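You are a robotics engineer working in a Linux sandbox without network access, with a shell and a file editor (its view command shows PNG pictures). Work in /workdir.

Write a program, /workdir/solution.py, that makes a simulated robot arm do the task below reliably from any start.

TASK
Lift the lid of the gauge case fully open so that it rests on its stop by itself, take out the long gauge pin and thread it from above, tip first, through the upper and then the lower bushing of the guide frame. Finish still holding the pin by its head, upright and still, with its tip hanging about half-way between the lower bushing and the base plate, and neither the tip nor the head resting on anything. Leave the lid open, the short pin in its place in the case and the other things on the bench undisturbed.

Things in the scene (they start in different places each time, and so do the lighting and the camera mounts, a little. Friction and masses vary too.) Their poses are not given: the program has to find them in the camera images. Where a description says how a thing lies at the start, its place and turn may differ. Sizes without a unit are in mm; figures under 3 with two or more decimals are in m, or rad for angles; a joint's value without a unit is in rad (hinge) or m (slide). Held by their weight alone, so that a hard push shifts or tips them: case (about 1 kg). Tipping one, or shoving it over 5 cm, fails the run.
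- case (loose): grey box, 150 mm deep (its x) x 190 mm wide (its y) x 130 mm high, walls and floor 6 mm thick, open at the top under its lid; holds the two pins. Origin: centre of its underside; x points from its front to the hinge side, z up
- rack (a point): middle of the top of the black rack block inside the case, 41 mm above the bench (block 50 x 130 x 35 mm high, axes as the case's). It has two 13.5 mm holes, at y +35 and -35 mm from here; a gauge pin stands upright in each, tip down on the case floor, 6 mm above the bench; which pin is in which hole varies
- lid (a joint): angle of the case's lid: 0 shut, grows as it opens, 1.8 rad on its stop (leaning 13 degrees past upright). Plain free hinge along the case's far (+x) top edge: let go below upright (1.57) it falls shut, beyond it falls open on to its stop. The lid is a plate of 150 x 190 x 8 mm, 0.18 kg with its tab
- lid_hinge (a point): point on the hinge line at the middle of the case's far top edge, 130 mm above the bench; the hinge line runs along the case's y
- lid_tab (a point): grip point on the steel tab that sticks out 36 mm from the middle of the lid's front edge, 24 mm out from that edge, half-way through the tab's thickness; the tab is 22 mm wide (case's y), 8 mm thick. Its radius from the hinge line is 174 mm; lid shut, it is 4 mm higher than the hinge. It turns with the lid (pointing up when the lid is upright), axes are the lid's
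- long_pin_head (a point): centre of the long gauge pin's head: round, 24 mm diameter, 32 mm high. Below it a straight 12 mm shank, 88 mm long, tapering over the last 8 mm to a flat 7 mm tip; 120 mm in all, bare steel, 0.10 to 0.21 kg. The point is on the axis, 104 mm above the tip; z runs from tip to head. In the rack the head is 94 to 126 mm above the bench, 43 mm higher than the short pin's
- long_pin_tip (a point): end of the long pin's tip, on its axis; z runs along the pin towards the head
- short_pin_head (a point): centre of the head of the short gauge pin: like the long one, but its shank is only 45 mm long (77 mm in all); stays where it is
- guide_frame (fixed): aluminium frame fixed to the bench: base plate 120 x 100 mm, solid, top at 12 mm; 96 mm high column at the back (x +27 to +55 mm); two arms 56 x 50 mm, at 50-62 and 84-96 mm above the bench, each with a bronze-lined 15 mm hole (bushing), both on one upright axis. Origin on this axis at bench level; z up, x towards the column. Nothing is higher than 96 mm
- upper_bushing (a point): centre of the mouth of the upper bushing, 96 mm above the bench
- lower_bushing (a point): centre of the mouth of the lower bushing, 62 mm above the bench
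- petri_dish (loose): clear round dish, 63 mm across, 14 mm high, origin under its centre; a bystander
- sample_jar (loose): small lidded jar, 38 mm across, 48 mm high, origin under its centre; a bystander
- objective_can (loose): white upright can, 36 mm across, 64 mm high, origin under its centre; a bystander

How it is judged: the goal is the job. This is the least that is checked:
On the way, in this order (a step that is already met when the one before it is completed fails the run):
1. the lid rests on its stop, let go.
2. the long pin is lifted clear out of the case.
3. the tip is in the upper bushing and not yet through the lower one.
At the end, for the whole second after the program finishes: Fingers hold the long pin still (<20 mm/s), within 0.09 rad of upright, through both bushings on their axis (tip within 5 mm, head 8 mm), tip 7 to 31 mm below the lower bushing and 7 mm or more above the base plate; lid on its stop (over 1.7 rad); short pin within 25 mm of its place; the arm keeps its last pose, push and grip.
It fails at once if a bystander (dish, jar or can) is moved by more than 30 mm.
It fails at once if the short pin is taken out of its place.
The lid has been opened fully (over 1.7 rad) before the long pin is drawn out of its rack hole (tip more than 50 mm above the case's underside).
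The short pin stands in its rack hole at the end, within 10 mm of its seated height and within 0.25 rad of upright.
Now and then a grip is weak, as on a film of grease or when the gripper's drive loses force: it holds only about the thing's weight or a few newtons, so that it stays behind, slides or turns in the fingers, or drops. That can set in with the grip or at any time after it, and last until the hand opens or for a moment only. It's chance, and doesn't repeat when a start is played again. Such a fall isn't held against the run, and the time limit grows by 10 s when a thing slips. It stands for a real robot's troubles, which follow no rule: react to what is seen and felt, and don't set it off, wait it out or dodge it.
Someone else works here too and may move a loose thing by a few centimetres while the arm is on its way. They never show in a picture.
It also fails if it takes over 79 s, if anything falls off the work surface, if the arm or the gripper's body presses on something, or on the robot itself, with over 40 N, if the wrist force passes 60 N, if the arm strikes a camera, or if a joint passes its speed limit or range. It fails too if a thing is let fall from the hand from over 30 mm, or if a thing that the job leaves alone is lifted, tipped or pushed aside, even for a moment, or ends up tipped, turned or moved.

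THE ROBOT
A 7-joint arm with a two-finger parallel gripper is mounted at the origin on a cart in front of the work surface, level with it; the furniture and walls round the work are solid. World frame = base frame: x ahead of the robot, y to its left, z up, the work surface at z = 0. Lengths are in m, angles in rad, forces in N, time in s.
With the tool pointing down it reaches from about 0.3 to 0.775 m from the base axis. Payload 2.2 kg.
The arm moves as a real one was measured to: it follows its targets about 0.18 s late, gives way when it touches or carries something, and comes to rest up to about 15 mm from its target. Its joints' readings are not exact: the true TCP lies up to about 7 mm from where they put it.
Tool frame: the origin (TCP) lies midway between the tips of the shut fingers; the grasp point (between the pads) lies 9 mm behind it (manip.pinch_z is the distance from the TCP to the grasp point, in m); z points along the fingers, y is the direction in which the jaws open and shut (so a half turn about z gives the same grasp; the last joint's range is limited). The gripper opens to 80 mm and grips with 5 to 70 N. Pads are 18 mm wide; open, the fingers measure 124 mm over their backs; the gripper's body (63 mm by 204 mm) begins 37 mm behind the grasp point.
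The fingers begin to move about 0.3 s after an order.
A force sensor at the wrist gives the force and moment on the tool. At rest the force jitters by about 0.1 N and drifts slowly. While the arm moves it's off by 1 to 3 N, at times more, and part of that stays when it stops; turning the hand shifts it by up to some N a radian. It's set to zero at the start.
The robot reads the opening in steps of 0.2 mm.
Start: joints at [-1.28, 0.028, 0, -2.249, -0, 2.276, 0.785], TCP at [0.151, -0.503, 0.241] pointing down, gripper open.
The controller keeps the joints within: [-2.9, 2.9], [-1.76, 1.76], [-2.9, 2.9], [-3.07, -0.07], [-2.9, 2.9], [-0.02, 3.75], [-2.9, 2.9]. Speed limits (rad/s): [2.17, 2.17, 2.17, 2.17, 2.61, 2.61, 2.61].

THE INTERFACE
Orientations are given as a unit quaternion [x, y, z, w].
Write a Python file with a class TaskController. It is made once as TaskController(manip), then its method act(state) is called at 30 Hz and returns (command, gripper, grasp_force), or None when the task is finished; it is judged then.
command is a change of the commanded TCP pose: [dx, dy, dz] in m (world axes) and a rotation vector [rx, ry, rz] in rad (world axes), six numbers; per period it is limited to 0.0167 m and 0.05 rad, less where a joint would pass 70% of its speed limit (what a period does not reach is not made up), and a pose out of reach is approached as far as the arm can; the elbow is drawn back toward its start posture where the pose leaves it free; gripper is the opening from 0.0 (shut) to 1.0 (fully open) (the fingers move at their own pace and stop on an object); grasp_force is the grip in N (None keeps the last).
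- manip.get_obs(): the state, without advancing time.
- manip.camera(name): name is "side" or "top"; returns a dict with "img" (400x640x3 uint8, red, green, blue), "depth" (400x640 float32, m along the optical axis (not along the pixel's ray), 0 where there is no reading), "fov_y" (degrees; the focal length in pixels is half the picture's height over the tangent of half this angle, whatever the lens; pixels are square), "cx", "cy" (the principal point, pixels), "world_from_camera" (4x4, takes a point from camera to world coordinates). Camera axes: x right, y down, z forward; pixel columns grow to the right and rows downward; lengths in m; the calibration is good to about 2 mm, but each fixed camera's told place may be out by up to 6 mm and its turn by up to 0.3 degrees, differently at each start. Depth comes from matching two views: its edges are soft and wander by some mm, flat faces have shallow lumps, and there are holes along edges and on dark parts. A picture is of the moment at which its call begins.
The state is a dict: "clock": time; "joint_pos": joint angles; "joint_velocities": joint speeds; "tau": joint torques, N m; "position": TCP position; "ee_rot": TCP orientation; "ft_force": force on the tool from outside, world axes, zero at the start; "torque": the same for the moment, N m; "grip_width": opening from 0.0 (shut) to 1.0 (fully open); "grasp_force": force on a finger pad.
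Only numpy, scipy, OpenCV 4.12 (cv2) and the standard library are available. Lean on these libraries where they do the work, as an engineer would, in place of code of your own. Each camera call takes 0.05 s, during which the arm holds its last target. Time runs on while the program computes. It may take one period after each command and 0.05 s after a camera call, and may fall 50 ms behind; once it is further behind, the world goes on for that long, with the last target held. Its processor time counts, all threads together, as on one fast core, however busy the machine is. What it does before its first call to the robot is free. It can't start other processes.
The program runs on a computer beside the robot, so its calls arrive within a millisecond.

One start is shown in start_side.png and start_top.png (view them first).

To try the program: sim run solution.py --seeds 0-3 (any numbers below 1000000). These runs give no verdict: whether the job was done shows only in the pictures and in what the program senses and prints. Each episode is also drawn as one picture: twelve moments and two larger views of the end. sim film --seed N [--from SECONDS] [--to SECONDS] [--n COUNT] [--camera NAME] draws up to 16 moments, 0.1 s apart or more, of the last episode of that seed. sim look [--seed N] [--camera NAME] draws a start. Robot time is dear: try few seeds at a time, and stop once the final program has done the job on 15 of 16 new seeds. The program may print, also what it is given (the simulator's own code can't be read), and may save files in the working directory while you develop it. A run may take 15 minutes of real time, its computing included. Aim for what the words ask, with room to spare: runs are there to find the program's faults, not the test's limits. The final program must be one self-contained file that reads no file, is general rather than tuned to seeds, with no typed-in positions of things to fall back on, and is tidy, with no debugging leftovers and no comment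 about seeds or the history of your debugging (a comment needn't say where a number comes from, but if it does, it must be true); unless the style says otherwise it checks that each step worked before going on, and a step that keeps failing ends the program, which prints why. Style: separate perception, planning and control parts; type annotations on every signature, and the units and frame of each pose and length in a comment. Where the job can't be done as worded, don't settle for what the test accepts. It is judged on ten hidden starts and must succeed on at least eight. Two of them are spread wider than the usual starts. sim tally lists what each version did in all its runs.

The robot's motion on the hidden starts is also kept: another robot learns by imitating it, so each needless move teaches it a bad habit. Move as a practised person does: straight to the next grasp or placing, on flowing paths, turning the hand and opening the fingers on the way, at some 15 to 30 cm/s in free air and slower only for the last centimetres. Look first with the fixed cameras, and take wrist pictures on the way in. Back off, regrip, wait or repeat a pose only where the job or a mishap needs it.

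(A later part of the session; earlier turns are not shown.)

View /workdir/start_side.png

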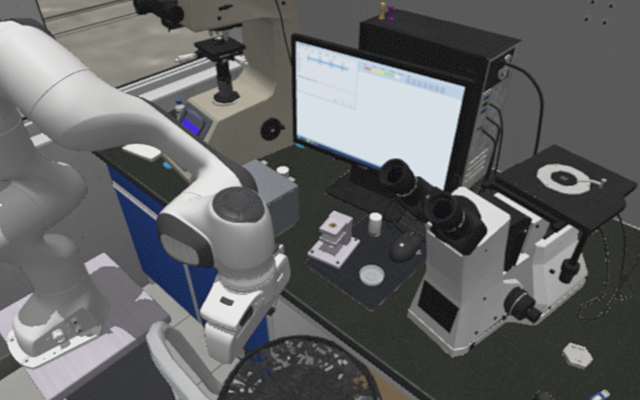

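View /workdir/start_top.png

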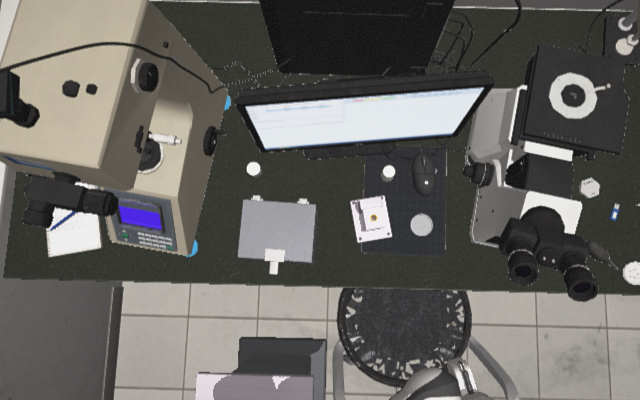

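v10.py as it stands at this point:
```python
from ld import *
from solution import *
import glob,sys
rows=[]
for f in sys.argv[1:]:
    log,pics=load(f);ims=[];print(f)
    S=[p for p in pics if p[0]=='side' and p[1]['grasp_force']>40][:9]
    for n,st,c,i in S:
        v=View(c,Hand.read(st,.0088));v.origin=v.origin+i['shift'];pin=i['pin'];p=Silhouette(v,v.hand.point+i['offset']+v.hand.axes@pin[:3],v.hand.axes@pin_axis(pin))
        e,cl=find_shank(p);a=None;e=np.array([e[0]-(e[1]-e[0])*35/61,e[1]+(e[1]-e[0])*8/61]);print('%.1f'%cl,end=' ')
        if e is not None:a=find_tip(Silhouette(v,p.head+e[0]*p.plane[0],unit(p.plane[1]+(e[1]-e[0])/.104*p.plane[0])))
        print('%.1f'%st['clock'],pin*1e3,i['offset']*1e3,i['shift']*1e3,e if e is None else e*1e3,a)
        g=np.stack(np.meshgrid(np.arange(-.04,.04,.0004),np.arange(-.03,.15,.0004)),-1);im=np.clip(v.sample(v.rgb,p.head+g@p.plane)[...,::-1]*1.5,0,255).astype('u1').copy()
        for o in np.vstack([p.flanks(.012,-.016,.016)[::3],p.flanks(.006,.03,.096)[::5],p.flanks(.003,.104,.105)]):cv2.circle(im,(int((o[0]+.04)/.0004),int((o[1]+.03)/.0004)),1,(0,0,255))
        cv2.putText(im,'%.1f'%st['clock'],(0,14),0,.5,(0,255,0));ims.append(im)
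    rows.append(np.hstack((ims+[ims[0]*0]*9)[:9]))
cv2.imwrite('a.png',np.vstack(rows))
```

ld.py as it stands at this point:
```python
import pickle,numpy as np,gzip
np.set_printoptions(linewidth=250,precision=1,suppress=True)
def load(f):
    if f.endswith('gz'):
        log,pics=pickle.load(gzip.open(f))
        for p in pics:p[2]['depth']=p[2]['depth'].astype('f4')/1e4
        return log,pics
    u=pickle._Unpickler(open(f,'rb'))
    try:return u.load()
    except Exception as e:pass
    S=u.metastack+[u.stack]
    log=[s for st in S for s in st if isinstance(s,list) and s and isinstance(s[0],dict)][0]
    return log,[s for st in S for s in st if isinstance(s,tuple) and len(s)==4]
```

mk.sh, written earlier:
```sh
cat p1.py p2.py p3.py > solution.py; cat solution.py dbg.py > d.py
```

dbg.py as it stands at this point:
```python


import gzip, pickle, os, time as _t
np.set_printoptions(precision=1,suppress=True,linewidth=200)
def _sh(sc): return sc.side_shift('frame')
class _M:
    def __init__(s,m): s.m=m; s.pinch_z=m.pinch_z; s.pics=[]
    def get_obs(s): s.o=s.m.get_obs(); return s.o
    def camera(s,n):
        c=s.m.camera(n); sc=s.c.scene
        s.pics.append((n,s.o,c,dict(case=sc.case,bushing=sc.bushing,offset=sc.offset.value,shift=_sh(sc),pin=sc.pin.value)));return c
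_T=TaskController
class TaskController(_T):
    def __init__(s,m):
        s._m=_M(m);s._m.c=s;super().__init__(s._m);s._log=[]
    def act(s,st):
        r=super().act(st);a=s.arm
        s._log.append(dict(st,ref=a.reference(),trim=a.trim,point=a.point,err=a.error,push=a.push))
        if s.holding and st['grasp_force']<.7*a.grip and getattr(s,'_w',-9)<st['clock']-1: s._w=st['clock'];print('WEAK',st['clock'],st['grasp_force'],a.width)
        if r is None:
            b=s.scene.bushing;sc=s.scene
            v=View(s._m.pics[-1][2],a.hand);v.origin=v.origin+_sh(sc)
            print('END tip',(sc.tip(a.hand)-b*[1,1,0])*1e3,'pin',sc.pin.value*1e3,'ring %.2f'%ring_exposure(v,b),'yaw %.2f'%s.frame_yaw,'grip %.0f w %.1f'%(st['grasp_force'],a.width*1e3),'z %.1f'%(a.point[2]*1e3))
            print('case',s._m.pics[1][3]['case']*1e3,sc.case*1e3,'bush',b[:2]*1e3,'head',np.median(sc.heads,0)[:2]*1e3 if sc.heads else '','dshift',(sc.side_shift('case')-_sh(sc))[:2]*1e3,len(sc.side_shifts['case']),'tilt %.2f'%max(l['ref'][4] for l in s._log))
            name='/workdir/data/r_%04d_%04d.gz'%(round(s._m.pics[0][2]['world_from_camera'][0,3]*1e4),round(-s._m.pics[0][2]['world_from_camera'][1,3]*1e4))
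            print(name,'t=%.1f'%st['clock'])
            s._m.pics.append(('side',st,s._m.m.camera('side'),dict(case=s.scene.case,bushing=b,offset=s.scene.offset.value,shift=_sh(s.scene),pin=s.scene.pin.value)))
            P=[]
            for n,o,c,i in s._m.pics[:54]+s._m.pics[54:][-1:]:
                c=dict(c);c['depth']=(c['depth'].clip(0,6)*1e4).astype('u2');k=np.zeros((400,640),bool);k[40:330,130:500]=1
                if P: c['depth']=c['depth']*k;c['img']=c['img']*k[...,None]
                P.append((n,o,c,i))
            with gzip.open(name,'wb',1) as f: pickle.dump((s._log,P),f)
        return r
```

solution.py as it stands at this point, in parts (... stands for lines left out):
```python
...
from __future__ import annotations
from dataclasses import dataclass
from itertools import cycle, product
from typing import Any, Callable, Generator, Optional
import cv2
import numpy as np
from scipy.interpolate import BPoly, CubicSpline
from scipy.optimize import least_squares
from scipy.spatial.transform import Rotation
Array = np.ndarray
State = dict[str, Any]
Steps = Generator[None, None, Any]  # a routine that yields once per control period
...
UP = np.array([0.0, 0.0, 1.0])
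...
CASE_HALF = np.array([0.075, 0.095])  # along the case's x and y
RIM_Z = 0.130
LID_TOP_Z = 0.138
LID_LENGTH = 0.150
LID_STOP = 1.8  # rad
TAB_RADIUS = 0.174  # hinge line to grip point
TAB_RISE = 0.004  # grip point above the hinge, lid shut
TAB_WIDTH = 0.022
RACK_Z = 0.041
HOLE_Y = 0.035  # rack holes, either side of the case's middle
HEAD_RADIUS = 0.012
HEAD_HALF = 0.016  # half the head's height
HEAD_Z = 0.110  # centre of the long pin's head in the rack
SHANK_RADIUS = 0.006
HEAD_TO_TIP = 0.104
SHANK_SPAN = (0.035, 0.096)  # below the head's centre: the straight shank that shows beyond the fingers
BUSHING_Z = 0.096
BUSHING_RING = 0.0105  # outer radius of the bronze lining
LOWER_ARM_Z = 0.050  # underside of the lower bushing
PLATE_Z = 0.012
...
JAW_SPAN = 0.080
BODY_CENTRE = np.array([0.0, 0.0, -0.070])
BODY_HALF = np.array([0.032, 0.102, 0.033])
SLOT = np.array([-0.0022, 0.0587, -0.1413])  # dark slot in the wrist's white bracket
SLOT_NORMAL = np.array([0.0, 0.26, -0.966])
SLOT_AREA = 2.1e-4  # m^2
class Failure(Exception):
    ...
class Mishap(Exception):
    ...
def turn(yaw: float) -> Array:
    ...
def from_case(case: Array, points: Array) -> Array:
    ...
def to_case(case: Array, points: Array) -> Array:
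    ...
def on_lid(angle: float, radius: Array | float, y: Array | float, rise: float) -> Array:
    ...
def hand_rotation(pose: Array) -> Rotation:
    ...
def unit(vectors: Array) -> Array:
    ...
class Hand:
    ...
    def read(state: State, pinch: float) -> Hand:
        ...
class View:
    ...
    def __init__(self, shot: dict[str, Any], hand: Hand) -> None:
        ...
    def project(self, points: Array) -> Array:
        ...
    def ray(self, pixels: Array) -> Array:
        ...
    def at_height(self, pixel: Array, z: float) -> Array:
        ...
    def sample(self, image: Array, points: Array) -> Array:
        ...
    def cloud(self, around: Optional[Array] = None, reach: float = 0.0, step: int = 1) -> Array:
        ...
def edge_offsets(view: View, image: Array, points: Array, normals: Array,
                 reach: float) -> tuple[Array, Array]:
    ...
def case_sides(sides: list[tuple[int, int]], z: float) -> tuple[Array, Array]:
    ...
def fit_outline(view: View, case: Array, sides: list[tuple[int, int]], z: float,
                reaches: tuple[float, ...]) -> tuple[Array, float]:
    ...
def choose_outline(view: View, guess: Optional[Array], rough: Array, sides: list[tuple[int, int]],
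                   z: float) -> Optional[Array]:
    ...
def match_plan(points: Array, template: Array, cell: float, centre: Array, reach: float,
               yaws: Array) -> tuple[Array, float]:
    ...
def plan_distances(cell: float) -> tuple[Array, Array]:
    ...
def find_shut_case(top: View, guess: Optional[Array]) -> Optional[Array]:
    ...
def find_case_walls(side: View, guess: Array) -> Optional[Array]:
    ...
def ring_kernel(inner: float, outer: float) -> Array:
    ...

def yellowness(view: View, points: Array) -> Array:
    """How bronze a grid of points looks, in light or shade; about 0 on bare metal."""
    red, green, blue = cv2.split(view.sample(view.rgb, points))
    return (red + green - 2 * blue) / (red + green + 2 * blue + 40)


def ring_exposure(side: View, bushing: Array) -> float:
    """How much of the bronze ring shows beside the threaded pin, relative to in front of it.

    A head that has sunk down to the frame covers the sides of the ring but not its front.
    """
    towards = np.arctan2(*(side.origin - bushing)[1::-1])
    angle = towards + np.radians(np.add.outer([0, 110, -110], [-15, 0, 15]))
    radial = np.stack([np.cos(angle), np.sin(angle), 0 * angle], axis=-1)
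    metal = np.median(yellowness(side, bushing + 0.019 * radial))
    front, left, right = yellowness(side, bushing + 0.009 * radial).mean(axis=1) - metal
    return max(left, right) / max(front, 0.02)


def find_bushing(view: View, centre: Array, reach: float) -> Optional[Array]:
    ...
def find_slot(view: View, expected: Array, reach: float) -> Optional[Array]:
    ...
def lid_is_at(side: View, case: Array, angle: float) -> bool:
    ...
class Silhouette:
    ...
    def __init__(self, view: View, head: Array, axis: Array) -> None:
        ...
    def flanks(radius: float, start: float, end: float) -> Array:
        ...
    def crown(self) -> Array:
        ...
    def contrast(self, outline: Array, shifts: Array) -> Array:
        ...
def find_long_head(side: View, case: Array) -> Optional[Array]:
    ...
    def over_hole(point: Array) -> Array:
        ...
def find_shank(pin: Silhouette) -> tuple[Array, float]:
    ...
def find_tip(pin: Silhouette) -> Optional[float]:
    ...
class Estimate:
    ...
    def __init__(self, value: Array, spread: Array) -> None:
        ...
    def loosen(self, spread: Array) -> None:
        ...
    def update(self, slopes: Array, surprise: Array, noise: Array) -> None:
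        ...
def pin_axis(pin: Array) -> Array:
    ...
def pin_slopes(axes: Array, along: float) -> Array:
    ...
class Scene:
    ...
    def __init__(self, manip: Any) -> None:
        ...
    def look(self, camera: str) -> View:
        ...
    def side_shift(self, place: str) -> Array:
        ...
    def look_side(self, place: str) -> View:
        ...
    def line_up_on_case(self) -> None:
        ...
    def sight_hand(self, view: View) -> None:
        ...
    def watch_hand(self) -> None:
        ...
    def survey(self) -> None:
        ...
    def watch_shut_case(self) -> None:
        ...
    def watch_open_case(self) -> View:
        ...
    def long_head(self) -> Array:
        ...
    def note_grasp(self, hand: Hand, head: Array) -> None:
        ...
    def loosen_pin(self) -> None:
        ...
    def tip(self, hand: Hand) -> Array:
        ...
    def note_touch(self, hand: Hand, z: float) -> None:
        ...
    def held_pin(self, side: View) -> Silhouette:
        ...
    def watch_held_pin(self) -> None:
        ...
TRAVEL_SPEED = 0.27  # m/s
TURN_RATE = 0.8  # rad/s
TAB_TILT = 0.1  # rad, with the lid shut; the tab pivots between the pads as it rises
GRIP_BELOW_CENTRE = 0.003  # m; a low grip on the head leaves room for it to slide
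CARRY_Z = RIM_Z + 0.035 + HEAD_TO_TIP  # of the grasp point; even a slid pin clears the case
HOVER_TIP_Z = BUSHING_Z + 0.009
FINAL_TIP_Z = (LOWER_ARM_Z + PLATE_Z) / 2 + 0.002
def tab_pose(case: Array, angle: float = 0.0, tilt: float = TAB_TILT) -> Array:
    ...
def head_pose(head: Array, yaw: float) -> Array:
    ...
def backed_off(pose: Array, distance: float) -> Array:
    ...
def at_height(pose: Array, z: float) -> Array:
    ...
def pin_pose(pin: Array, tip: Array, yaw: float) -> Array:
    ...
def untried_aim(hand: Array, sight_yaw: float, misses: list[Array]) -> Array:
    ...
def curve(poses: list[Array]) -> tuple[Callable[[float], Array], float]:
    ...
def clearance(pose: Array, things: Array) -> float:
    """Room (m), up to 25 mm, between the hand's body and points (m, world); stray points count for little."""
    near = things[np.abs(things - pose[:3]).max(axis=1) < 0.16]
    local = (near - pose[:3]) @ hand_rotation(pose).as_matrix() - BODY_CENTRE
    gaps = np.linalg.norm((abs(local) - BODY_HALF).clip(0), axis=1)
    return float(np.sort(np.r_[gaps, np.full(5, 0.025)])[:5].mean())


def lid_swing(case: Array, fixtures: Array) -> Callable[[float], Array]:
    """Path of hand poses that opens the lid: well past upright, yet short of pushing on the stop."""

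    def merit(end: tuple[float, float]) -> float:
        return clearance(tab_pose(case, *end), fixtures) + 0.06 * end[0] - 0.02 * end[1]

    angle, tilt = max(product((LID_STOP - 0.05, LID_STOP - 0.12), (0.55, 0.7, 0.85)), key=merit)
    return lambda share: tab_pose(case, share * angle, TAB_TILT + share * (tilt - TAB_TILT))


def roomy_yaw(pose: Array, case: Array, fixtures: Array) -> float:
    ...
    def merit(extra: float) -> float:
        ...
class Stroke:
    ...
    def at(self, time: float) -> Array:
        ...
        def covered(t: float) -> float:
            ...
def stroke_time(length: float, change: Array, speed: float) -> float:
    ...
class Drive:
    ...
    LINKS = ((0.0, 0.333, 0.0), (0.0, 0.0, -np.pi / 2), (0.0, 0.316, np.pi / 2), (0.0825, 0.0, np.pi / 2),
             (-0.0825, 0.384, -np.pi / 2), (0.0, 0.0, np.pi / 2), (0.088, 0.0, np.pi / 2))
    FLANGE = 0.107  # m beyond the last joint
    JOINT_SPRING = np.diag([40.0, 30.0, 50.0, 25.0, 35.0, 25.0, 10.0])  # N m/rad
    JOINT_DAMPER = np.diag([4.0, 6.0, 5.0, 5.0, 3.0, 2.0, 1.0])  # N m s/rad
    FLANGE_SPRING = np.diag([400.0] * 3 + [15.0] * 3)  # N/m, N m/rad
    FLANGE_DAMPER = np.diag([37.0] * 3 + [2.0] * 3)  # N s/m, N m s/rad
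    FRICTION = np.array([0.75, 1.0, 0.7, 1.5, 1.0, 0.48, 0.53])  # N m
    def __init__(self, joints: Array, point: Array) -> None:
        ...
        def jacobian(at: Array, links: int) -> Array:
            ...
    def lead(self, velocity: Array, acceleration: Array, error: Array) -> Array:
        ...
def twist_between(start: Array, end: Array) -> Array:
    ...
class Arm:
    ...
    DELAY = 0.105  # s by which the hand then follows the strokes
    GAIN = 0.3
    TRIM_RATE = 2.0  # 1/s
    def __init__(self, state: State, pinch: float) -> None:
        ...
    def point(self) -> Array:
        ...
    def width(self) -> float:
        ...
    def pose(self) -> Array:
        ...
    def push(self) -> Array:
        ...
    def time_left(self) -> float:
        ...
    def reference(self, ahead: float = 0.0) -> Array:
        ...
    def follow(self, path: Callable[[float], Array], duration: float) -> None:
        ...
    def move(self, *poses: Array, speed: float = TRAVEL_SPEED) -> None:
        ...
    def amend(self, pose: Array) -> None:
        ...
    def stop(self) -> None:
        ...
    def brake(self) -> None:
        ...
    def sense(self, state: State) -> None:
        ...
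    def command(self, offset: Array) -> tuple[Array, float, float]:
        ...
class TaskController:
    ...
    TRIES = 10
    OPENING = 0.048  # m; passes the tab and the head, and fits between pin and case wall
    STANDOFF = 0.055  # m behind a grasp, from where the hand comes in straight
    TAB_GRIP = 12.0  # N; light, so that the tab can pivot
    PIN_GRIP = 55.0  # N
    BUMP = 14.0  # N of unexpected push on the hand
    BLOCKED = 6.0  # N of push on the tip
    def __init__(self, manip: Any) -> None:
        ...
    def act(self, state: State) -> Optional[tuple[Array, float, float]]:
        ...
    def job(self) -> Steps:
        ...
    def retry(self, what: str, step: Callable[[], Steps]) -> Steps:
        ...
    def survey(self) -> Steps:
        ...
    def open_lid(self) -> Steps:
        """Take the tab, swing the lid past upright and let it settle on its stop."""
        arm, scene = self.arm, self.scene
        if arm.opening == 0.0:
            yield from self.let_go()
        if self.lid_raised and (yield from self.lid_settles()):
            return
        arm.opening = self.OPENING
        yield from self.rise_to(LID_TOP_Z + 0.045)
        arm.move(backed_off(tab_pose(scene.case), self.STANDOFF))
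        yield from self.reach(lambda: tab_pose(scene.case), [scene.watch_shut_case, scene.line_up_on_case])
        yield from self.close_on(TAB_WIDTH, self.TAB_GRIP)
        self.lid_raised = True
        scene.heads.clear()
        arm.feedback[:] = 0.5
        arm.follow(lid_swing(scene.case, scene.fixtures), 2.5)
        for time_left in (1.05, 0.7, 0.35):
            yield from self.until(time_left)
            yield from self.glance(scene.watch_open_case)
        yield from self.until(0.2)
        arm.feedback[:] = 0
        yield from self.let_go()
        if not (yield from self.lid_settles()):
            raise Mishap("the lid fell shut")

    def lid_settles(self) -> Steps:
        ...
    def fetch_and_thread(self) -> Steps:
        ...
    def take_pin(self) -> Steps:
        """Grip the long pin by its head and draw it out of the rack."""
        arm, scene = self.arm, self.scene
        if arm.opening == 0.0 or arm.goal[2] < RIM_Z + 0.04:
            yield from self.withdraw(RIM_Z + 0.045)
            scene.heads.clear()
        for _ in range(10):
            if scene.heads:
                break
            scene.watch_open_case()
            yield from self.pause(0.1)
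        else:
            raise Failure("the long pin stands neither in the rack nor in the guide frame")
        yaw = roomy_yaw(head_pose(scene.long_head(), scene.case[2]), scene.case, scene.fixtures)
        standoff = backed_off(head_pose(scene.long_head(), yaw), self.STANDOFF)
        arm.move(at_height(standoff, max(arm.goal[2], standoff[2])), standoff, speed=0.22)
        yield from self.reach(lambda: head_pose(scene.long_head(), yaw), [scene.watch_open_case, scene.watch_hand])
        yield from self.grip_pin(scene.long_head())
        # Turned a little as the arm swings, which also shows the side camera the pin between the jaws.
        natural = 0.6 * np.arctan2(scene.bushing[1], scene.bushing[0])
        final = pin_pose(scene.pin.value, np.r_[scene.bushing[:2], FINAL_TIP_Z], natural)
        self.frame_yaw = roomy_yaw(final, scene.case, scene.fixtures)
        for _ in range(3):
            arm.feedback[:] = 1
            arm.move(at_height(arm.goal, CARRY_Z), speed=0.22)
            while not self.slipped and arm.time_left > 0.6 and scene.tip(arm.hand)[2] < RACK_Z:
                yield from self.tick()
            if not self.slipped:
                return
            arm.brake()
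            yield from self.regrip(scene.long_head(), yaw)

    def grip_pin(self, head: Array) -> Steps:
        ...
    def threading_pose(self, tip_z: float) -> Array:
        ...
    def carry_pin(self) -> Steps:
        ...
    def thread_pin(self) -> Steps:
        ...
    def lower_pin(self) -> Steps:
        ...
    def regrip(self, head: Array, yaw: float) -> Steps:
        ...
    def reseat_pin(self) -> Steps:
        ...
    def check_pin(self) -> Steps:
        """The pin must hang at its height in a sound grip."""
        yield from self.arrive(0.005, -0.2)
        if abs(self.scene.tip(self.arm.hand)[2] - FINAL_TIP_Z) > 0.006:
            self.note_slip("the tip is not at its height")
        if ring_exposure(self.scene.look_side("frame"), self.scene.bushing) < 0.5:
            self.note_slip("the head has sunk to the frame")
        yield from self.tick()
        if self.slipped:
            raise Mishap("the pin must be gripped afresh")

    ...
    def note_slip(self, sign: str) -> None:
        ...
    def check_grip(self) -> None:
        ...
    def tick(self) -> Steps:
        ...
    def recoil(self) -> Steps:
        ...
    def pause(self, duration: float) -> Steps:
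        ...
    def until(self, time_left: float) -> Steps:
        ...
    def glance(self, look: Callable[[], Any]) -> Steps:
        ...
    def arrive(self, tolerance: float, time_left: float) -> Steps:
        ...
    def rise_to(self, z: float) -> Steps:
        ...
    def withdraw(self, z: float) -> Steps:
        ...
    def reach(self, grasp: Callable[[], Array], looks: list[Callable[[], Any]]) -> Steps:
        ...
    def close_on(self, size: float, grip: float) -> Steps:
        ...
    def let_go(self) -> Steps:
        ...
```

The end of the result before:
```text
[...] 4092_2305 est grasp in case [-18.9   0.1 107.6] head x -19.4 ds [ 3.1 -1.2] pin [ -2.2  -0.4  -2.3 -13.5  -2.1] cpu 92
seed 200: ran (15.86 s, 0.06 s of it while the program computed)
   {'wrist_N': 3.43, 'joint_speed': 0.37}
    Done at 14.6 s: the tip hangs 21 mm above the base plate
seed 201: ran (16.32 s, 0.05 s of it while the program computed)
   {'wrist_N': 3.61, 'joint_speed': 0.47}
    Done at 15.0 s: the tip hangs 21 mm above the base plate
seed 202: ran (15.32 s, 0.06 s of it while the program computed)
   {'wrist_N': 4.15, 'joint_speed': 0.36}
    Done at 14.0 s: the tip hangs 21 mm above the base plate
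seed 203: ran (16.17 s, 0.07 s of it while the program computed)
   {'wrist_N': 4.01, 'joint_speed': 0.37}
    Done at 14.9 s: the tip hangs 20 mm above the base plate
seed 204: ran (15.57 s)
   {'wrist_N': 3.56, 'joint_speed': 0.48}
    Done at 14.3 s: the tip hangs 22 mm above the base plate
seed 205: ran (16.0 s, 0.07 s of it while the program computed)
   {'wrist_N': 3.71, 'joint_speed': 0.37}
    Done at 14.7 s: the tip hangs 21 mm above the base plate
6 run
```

```bash
cd /workdir && sim run solution.py --seeds 206-210 2>&1 | grep -v -e drawn -e printed| sed 's/peaks.*limit)://' | cut -c1-200
```

```text
seed 206: ran (15.5 s)
   {'wrist_N': 3.87, 'joint_speed': 0.37}
    Done at 14.2 s: the tip hangs 21 mm above the base plate
seed 207: ran (15.42 s, 0.06 s of it while the program computed)
   {'wrist_N': 3.95, 'joint_speed': 0.37}
    Done at 14.1 s: the tip hangs 22 mm above the base plate
seed 208: ran (15.43 s)
   {'wrist_N': 4.21, 'joint_speed': 0.37}
    Done at 14.1 s: the tip hangs 21 mm above the base plate
seed 209: ran (15.0 s)
   {'wrist_N': 3.63, 'joint_speed': 0.37}
    Done at 13.7 s: the tip hangs 21 mm above the base plate
seed 210: ran (46.65 s)
   {'wrist_N': 4.48, 'joint_speed': 0.37}
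    At 14.2 s: the head has sunk to the frame
    At 14.3 s, threading the long pin: the pin must be gripped afresh
    At 17.0 s: the grip is weak
    At 17.7 s, threading the long pin: the pin must be gripped afresh
    At 21.1 s: the head has sunk to the frame
    At 21.2 s, threading the long pin: the pin must be gripped afresh
    At 24.5 s: the head has sunk to the frame
    At 24.6 s, threading the long pin: the pin must be gripped afresh
    At 28.0 s: the head has sunk to the frame
    At 28.1 s, threading the long pin: the pin must be gripped afresh
    At 31.4 s: the head has sunk to the frame
    At 31.5 s, threading the long pin: the pin must be gripped afresh
    At 34.9 s: the head has sunk to the frame
    At 35.0 s, threading the long pin: the pin must be gripped afresh
    At 38.3 s: the head has sunk to the frame
    At 38.4 s, threading the long pin: the pin must be gripped afresh
    At 41.8 s: the head has sunk to the frame
    At 41.9 s, threading the long pin: the pin must be gripped afresh
    At 45.2 s: the head has sunk to the frame
    At 45.3 s, threading the long pin: the pin must be gripped afresh
    Stopped: threading the long pin failed 10 times
5 run
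```

```bash
cd /workdir && sed 's/TRIES = 10/TRIES = 1/' solution.py | cat - dbg.py > d1.py && sim run d1.py --seeds 210 2>&1 | grep -v -e printed | cut -c1-220; f=$(ls -t data/r_*gz | head -1); python v10.py $f data/r_3744_2206.gz data/r_4092_2305.gz; ls pics | grep _210
```

View /workdir/a.png

```text
seed 210: ran (15.91 s, 0.26 s of it while the program computed)
  peaks (forces smoothed over 0.04 s; joint_speed as a share of its limit): {'wrist_N': 4.47, 'joint_speed': 0.37}
    At 14.2 s: the head has sunk to the frame
    At 14.3 s, threading the long pin: the pin must be gripped afresh
    Stopped: threading the long pin failed 1 times
    END tip [-0.4  0.6 32.5] pin [ 0.5 -0.  -2.8 -8.8 -0.4] ring 0.17 yaw -0.67 grip 55 w 22.8 z 134.4
    case [521.3  -8.9 174.8] [521.   -9.7 177.5] bush [ 625.1 -186.1] head [-21.2 -35. ] dshift [ 2.1 -1.7] 3 tilt 0.55
    /workdir/data/r_3754_2221.gz t=14.3
seed 210 drawn, picture: /workdir/pics/film_82_210.png
1 run
data/r_3754_2221.gz
0.6 11.5 [-0.3  0.  -2.8 -1.7  0. ] [-0.9 -6.2 -0.5] [ -5.7 -19.9   0. ] [-0.6 -3.2] -0.0009999999999999653
3.9 11.6 [-0.3  0.  -2.8 -1.7  0. ] [-0.2 -6.8 -1. ] [ -5.7 -19.9   0. ] [-2.1 -0.4] -0.0004999999999999649
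4.3 11.8 [ 0.1 -0.1 -2.9 -3.2 -0.6] [ 0.3 -7.3 -1.1] [ -5.7 -19.9   0. ] [-1.6  0.1] 0.000500000000000036
0.1 14.2 [ 0.5 -0.  -2.8 -8.8 -0.4] [ 0.6 -7.6 -1. ] [ -5.7 -19.9   0. ] [ -9.8 -19.2] None
0.0 14.3 [ 0.5 -0.  -2.8 -8.8 -0.4] [-0.6 -7.7 -2.4] [ -5.7 -19.9   0. ] [-11.4  -8.8] None
data/r_3744_2206.gz
3.0 11.4 [-0.7  0.  -2.6 -1.   0. ] [ 0.3  8.7 -3.4] [4.8 6.4 0. ] [0.5 0.5] 0.000500000000000036
4.7 11.5 [-1.4 -0.1 -2.8 -2.8 -0.7] [ 0.6  8.4 -3.8] [4.8 6.4 0. ] [0.2 1.1] 0.000500000000000036
4.4 11.7 [-1.9 -0.1 -2.7 -4.2 -0.5] [ 0.7  8.2 -3.9] [4.8 6.4 0. ] [1.3 0.4] -0.0009999999999999653
4.5 13.2 [-2.1 -0.2 -2.4 -4.2 -1.1] [ 1.3  8.7 -4.2] [4.8 6.4 0. ] [0.2 1.1] -0.0024999999999999667
4.2 13.4 [ -2.2  -0.4  -2.8  -0.9 -18.5] [ 1.2  8.8 -4.3] [4.8 6.4 0. ] [ 0.8 -0.1] 0.0010000000000000365
4.4 13.6 [ -2.5  -0.3  -2.6   1.3 -12.2] [ 1.1  8.8 -4.3] [4.8 6.4 0. ] [ 0.8 -0.1] 0.0010000000000000365
4.2 15.1 [-2.7 -0.3 -2.5  1.7 -9.7] [ 1.3  8.7 -4.3] [4.8 6.4 0. ] [0.5 0.5] -0.0004999999999999649
4.5 15.3 [ -2.9  -0.3  -2.5   4.6 -13.3] [ 1.2  8.8 -4.3] [4.8 6.4 0. ] [-0.8  0.1] 0.000500000000000036
4.4 15.4 [ -2.7  -0.3  -2.5   2.2 -11.2] [ 1.1  8.9 -4.3] [4.8 6.4 0. ] [ 0.3 -0.6] 0.000500000000000036
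data/r_4092_2305.gz
2.2 11.3 [-0.5  0.  -2.5 -1.4  0. ] [ 1.4 -2.5 -0.9] [-11.9  -7.    0. ] [3.4 6.8] -0.004999999999999969
1.4 11.5 [ -3.3  -0.4 -10.1 -30.8  -2.5] [ 0.9 -2.  -1.6] [-11.9  -7.    0. ] [ 0.7 -4.4] 0.0030000000000000382
3.9 11.6 [ -3.2  -0.4  -8.7 -23.2  -2.1] [ 1.1 -2.3 -1.9] [-11.9  -7.    0. ] [-3.6 -1.9] None
0.3 18.1 [-0.5  0.  -3.6 -4.   0. ] [ 1.5 -2.3 -2.4] [-11.9  -7.    0. ] [-3.6 -0.2] None
0.1 18.1 [-0.5  0.  -3.6 -4.   0. ] [ 1.  -2.8 -3.5] [-11.9  -7.    0. ] [-2.9 -0.3] None
film_81_210.png
film_82_210.png
```

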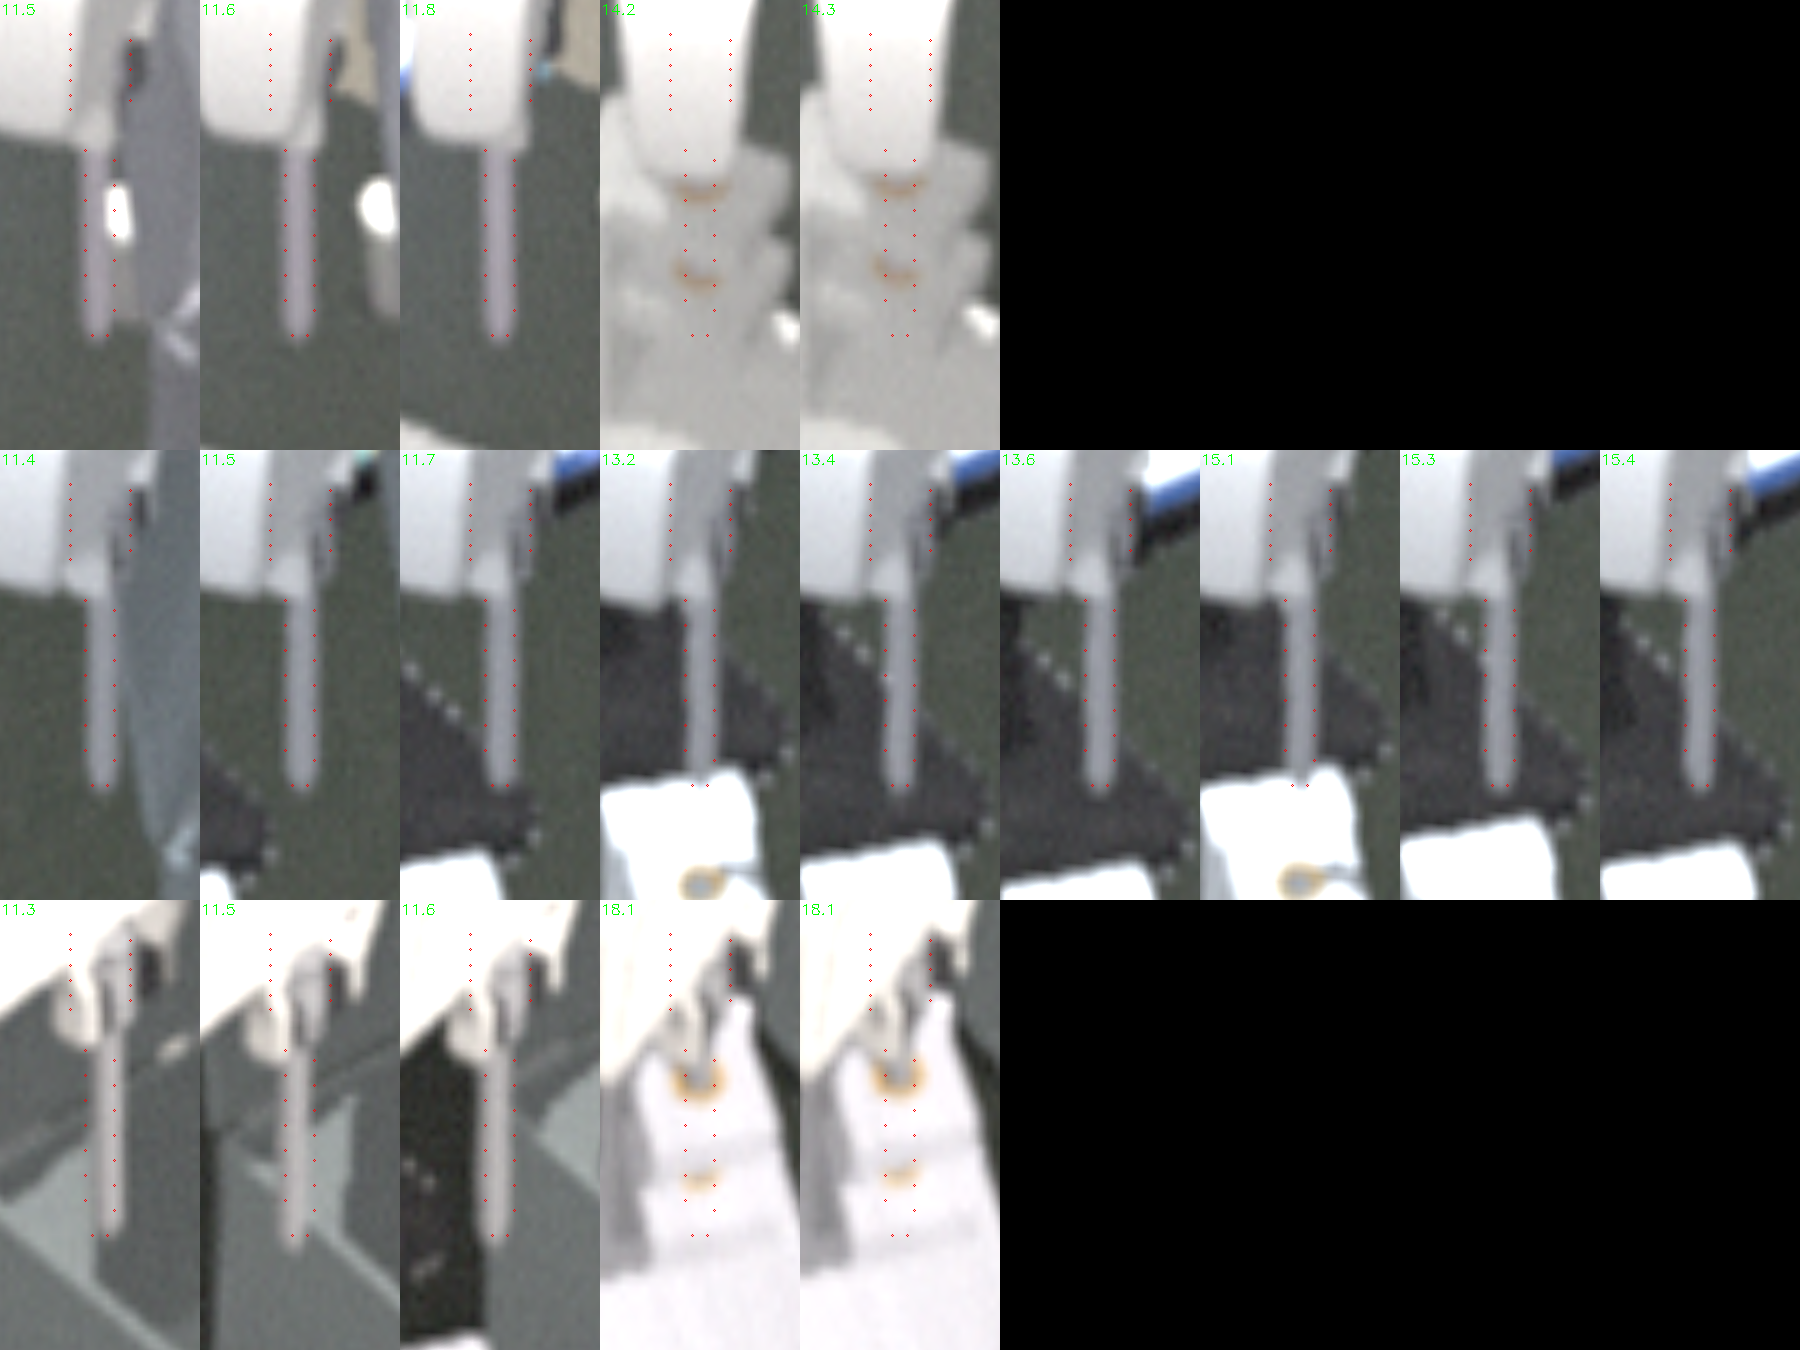

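```bash
cd /workdir && cat > u9.py <<'E'
from ld import *
from solution import *
import glob
from multiprocessing import Pool
def one(f):
    log,pics=load(f);n,st,c,i=pics[-1]
    v=View(c,Hand.read(st,.0088));v.origin=v.origin+i['shift'];b=i['bushing'];l=log[-1]
    pose=np.r_[l['point'],l['ref'][3:]]
    ray=b+np.arange(0,.3,.002)[:,None]*unit(v.origin-b)
    return clearance(pose,ray)*1e3,ring_exposure(v,b),pose[3],f[7:16],np.arctan2(*(b-v.origin)[1::-1])-pose[3]
for r in sorted(Pool(4).map(one,sorted(glob.glob('data/r_*gz')))):print('%.1f ring %.2f yaw %.2f %s %.2f'%r)
E
python u9.py
```

```text
multiprocessing.pool.RemoteTraceback: 
"""
Traceback (most recent call last):
  File "/workdir/u9.py", line 10, in one
    return clearance(pose,ray)*1e3,ring_exposure(v,b),pose[3],f[7:16],np.arctan2(*(b-v.origin)[1::-1])-pose[3]
           ~~~~~~~~~^^^^^^^^^^
  File "/workdir/solution.py", line 719, in clearance
    local = (near - pose[:3]) @ hand_rotation(pose).as_matrix() - BODY_CENTRE
                                ~~~~~~~~~~~~~^^^^^^
  File "/workdir/solution.py", line 106, in hand_rotation
    return Rotation.from_euler("ZYX", [pose[3], -pose[4], np.pi + pose[5]])
                                                                  ~~~~^^^
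IndexError: index 5 is out of bounds for axis 0 with size 5
"""

The above exception was the direct cause of the following exception:

Traceback (most recent call last):
  File "/workdir/u9.py", line 11, in <module>
    for r in sorted(Pool(4).map(one,sorted(glob.glob('data/r_*gz')))):print('%.1f ring %.2f yaw %.2f %s %.2f'%r)
                    ~~~~~~~~~~~^^^^^^^^^^^^^^^^^^^^^^^^^^^^^^^^^^^^^
IndexError: index 5 is out of bounds for axis 0 with size 5
```

```bash
cd /workdir && sed -i "s/l\['ref'\]\[3:\]\]/l['ref'][3:],0][:6]/" u9.py && python u9.py
```

```text
0.0 ring 0.86 yaw -0.45 3828_2334 1.14
0.1 ring 0.20 yaw -0.67 3754_2221 1.46
0.1 ring 0.89 yaw -0.37 3768_2227 1.14
0.2 ring 1.59 yaw -0.39 3769_2226 1.21
1.6 ring 1.24 yaw -0.37 4014_2176 1.13
2.4 ring 0.90 yaw -0.39 3919_2215 1.14
2.6 ring 1.06 yaw -0.35 3793_2178 1.18
3.7 ring 0.72 yaw -0.53 3744_2206 1.21
4.2 ring 1.38 yaw -0.35 3802_2193 1.08
4.3 ring 0.99 yaw -0.35 3839_2256 1.06
4.4 ring 1.04 yaw -0.35 3890_2264 1.10
4.6 ring 1.09 yaw -0.34 4027_2162 1.13
7.0 ring 1.24 yaw -0.29 3862_2171 1.06
7.1 ring 1.06 yaw -0.30 3865_2257 1.08
7.5 ring 1.09 yaw -0.34 3818_2401 1.02
8.4 ring 0.97 yaw -0.29 3782_2114 1.03
8.6 ring 1.12 yaw -0.27 3913_2207 1.10
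8.7 ring 1.23 yaw -0.24 4019_2286 1.08
9.3 ring 0.85 yaw -0.32 3738_2298 1.00
10.3 ring 0.95 yaw -0.25 4000_2098 1.04
11.8 ring 1.24 yaw -0.32 4029_2055 1.02
11.9 ring 1.09 yaw -0.31 4031_2319 0.99
12.0 ring 1.28 yaw -0.31 3847_2062 1.01
12.9 ring 1.04 yaw -0.27 4092_2305 0.99
13.1 ring 1.21 yaw -0.41 4049_2180 1.10
13.9 ring 1.01 yaw -0.10 3890_2237 0.93
14.7 ring 1.27 yaw -0.19 3871_2365 1.02
16.0 ring 1.05 yaw -0.26 4042_2242 0.98
18.6 ring 1.01 yaw -0.36 4040_2073 1.12
22.2 ring 0.85 yaw -0.12 4094_2112 0.85
23.8 ring 0.84 yaw -0.07 3791_2220 0.78
25.0 ring 0.96 yaw 0.12 4053_2254 0.59
25.0 ring 0.98 yaw 0.06 3844_2270 0.88
```

```bash
cd /workdir && python - <<'E'
s=open('solution.py').read()
def rep(a,b):
    global s
    assert s.count(a)==1,a
    s=s.replace(a,b)
rep('''def ring_exposure(side: View, bushing: Array) -> float:
    """How much of the bronze ring shows beside the threaded pin, relative to in front of it.

    A head that has sunk down to the frame covers the sides of the ring but not its front.
    """
''','''def head_has_sunk(side: View, bushing: Array) -> bool:
    """Whether the threaded pin's head is down at the frame: it then covers the ring's sides but not its front."""
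''')
rep("    return max(left, right) / max(front, 0.02)\n","    return bool(front > 0.02 and max(left, right) < 0.5 * front)\n")
rep('''def lid_swing(''','''def hand_hides(pose: Array, point: Array, eye: Array) -> bool:
    """Whether the hand's body, at this hand pose, may hide a point from a camera at `eye` (m, world)."""
    return clearance(pose, point + np.arange(0.0, 0.3, 0.002)[:, None] * unit(eye - point)) < 0.003


def lid_swing(''')
i=s.index('        yield from self.arrive(0.005, -0.2)');j=s.index('            self.note_slip("the head has sunk')
s=s[:i]+'''        arm, scene = self.arm, self.scene
        yield from self.arrive(0.005, -0.2)
        if abs(scene.tip(arm.hand)[2] - FINAL_TIP_Z) > 0.006:
            self.note_slip("the tip is not at its height")
        side = scene.look_side("frame")
        if not hand_hides(arm.pose, scene.bushing, side.origin) and head_has_sunk(side, scene.bushing):
'''+s[j:]
open('solution.py','w').write(s)
d=open('dbg.py').read();d=d.replace("'ring %.2f'%ring_exposure(v,b)","'sunk',head_has_sunk(v,b),'hid',hand_hides(a.pose,b,v.origin)");open('dbg.py','w').write(d)
E
cat > u10.py <<'E'
from ld import *
from solution import *
import glob
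from multiprocessing import Pool
def one(f):
    log,pics=load(f);o=f[7:16]
    for n,st,c,i in [p for p in pics if p[0]=='side' and p[1]['position'][2]<.14 and np.linalg.norm(p[1]['position'][:2]-pics[-1][3]['bushing'][:2])<.03]:
        v=View(c,Hand.read(st,.0088));v.origin=v.origin+i['shift'];b=i['bushing'];l=log[-1]
        t=np.arctan2(*(v.origin-b)[1::-1])+np.radians([[-15,0,15]]);r=np.stack([np.cos(t),np.sin(t),0*t],-1)
        o+=' %.3f %d%d'%(yellowness(v,b+.009*r).mean()-yellowness(v,b+.019*r).mean(),head_has_sunk(v,b),hand_hides(np.r_[l['point'],l['ref'][3:],0][:6],b,v.origin))
    return o
print('\n'.join(Pool(4).map(one,sorted(glob.glob('data/r_*gz')))))
E
python u10.py; tail -1 f4.py; tail -1 f1.py; awk 'length>120' solution.py
```

```text
3738_2298 0.104 00 0.108 00
3744_2206 0.098 00 0.102 00
3754_2221 0.068 11 0.069 11
3768_2227 0.117 11 0.114 01 0.117 01
3769_2226 0.086 01 0.086 01
3782_2114 0.073 00 0.075 00
3791_2220 0.115 00 0.115 00
3793_2178 0.106 01 0.107 01
3802_2193 0.080 00 0.082 00
3818_2401 0.097 00 0.096 00
3828_2334 0.109 01 0.109 01
3839_2256 0.103 00 0.101 00
3844_2270 0.084 00 0.089 00
3847_2062 0.082 00 0.085 00
3862_2171 0.081 00 0.084 00
3865_2257 0.105 00 0.106 00
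3871_2365 0.076 00 0.074 00
3890_2237 0.093 00 0.096 00
3890_2264 0.101 00 0.098 00
3913_2207 0.091 00 0.093 00
3919_2215 0.080 01 0.079 01
4000_2098 0.092 00 0.096 00
4014_2176 0.095 01 0.099 01
4019_2286 0.099 00 0.096 00
4027_2162 0.084 00 0.085 00
4029_2055 0.071 00 0.069 00
4031_2319 0.084 00 0.088 00
4040_2073
4042_2242 0.087 00 0.076 00
4049_2180
4053_2254 0.086 00 0.091 00
4092_2305 0.107 00 0.106 00
4094_2112 0.069 00 0.070 00
        return super().act(st)
DUR,WID,MASK=.35,.0255,1;COND=lambda s,a:s.pin_in_frame and a.point[2]<.158
```

```bash
cd /workdir && cat > u11.py <<'E'
from ld import *
from solution import *
import glob
from multiprocessing import Pool
def one(f):
    log,pics=load(f);o=f[7:16]
    for n,st,c,i in [p for p in pics if p[0]=='side' and p[1]['position'][2]<.14 and np.linalg.norm(p[1]['position'][:2]-pics[-1][3]['bushing'][:2])<.03][:2]:
        v=View(c,Hand.read(st,.0088));v.origin=v.origin+i['shift'];b=i['bushing'];h=v.hand
        t=np.arctan2(*(v.origin-b)[1::-1])+np.radians([110,-110]);r=b+.009*np.stack([np.cos(t),np.sin(t),0*t],-1)
        ray=r[:,None]+np.arange(0,.3,.001)[:,None]*unit(v.origin-b);loc=(ray-h.point-i['offset'])@h.axes
        k=abs(loc[...,2]+.045).argmin(1);q=loc[[0,1],k,:2]
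        o+=' %d %s'%(head_has_sunk(v,b),(q*1e3).ravel())
    return o
print('\n'.join(Pool(4).map(one,sorted(glob.glob('data/r_*gz')))))
E
python u11.py
```

```text
3738_2298 0 [-38.6  74.9 -52.8  65.7] 0 [-37.5  73.9 -51.7  64.7]
3744_2206 0 [-29.9  96.1 -45.8  90.2] 0 [-29.3  96.4 -45.1  90.4]
3754_2221 1 [ -2.6 105.  -19.5 103.1] 1 [ -1.6 102.5 -18.4 100.6]
3768_2227 1 [-27.7  77.1 -43.1  70.1] 0 [-24.3  72.4 -39.7  65.3]
3769_2226 0 [-24.4  88.2 -40.2  82.3] 0 [-23.7  88.4 -39.5  82.5]
3782_2114 0 [-36.4  76.4 -50.9  67.8] 0 [-36.1  76.4 -50.7  67.8]
3791_2220 0 [-60.   65.5 -71.9  53.5] 0 [-59.7  65.7 -71.6  53.7]
3793_2178 0 [-28.5  81.4 -44.1  74.9] 0 [-27.8  80.5 -43.4  74. ]
3802_2193 0 [-31.   76.9 -45.9  69. ] 0 [-29.7  74.9 -44.6  67. ]
3818_2401 0 [-35.5  77.2 -50.   68.4] 0 [-35.   76.1 -49.4  67.2]
3828_2334 0 [-23.5  68.8 -38.9  61.7] 0 [-23.3  68.4 -38.7  61.3]
3839_2256 0 [-31.6  73.  -46.3  64.6] 0 [-31.2  73.1 -45.9  64.8]
3844_2270 0 [-69.1  92.4 -82.1  81.5] 0 [-69.2  93.5 -82.2  82.7]
3847_2062 0 [-41.2  79.2 -55.6  70.3] 0 [-40.3  78.2 -54.6  69.3]
3862_2171 0 [-35.2  79.3 -49.9  71.1] 0 [-35.1  79.2 -49.9  71. ]
3865_2257 0 [-34.8  79.5 -49.7  71.5] 0 [-34.4  79.6 -49.3  71.5]
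3871_2365 0 [-46.   86.2 -60.3  77.3] 0 [-45.1  85.5 -59.4  76.5]
3890_2237 0 [-46.   77.8 -59.6  67.8] 0 [-46.   77.8 -59.6  67.8]
3890_2264 0 [-31.1  78.5 -46.2  70.9] 0 [-29.9  77.8 -44.7  69.6]
3913_2207 0 [-36.6  84.7 -51.7  77. ] 0 [-36.3  84.7 -51.1  76.4]
3919_2215 0 [-28.2  76.3 -43.9  69.8] 0 [-27.2  76.5 -42.5  69.4]
4000_2098 0 [-39.5  83.2 -53.8  74.1] 0 [-38.7  82.6 -53.4  74.1]
4014_2176 0 [-27.5  74.1 -42.8  66.9] 0 [-26.2  73.8 -41.5  66.6]
4019_2286 0 [-37.   83.  -51.9  75. ] 0 [-37.2  84.1 -51.7  75.5]
4027_2162 0 [-31.1  77.1 -46.4  69.9] 0 [-31.1  77.1 -46.4  69.9]
4029_2055 0 [-41.1  79.4 -55.5  70.6] 0 [-41.1  79.4 -55.5  70.6]
4031_2319 0 [-41.8  75.6 -55.9  66.4] 0 [-41.2  75.8 -55.3  66.5]
4040_2073
4042_2242 0 [-47.4  82.8 -61.4  73.4] 0 [-47.4  82.8 -61.4  73.4]
4049_2180
4053_2254 0 [-72.8  57.1 -81.6  42.6] 0 [-72.1  56.4 -81.6  42.3]
4092_2305 0 [-43.2  82.3 -57.3  73. ] 0 [-42.   80.4 -56.1  71.2]
4094_2112 0 [-58.3  76.4 -71.   65.2] 0 [-57.8  76.6 -70.5  65.4]
```

```bash
cd /workdir && python - <<'E'
s=open('solution.py').read()
i=s.index('def hand_hides');j=s.index('def lid_swing')
s=s[:i]+'''def hand_hides(pose: Array, bushing: Array, eye: Array) -> bool:
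    """Whether the hand's body, at this hand pose, hides both sides of the ring from a camera at `eye` (m, world)."""
    sight = bushing + np.arange(0.0, 0.3, 0.002)[:, None] * unit(eye - bushing)
    across = BUSHING_RING * unit(np.cross(eye - bushing, UP))
    return all(clearance(pose, sight + side * across) < 0.002 for side in (-1, 1))


'''+s[j:]
open('solution.py','w').write(s)
E
python u10.py | grep -e '1$' -e ' 1[01] '; awk 'length>120' solution.py; sh mk.sh;  sim run solution.py --seeds 210,300-304 2>&1 | grep -v -e drawn -e printed| sed 's/peaks.*limit)://' | cut -c1-200
```

```text
3754_2221 0.068 11 0.069 11
3768_2227 0.117 10 0.114 00 0.117 00
seed 210: ran (15.57 s)
   {'wrist_N': 4.48, 'joint_speed': 0.37}
    Done at 14.3 s: the tip hangs 21 mm above the base plate
seed 300: ran (16.01 s, 0.07 s of it while the program computed)
   {'wrist_N': 4.2, 'joint_speed': 0.37}
    Done at 14.7 s: the tip hangs 21 mm above the base plate
seed 301: ran (16.43 s)
   {'wrist_N': 3.49, 'joint_speed': 0.36}
    Done at 15.1 s: the tip hangs 21 mm above the base plate
seed 302: ran (15.37 s)
   {'wrist_N': 4.39, 'joint_speed': 0.37}
    Done at 14.1 s: the tip hangs 22 mm above the base plate
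seed 303: ran (19.73 s, 0.08 s of it while the program computed)
   {'wrist_N': 3.71, 'joint_speed': 0.37}
    At 8.6 s, opening the lid: the lid is neither open nor shut
    At 10.4 s, opening the lid: the lid is neither open nor shut
    Done at 18.4 s: the tip hangs 21 mm above the base plate
seed 304: ran (18.67 s)
   {'wrist_N': 4.31, 'joint_speed': 0.37}
    At 13.2 s: the grip is weak
    Done at 17.4 s: the tip hangs 21 mm above the base plate
6 run
```

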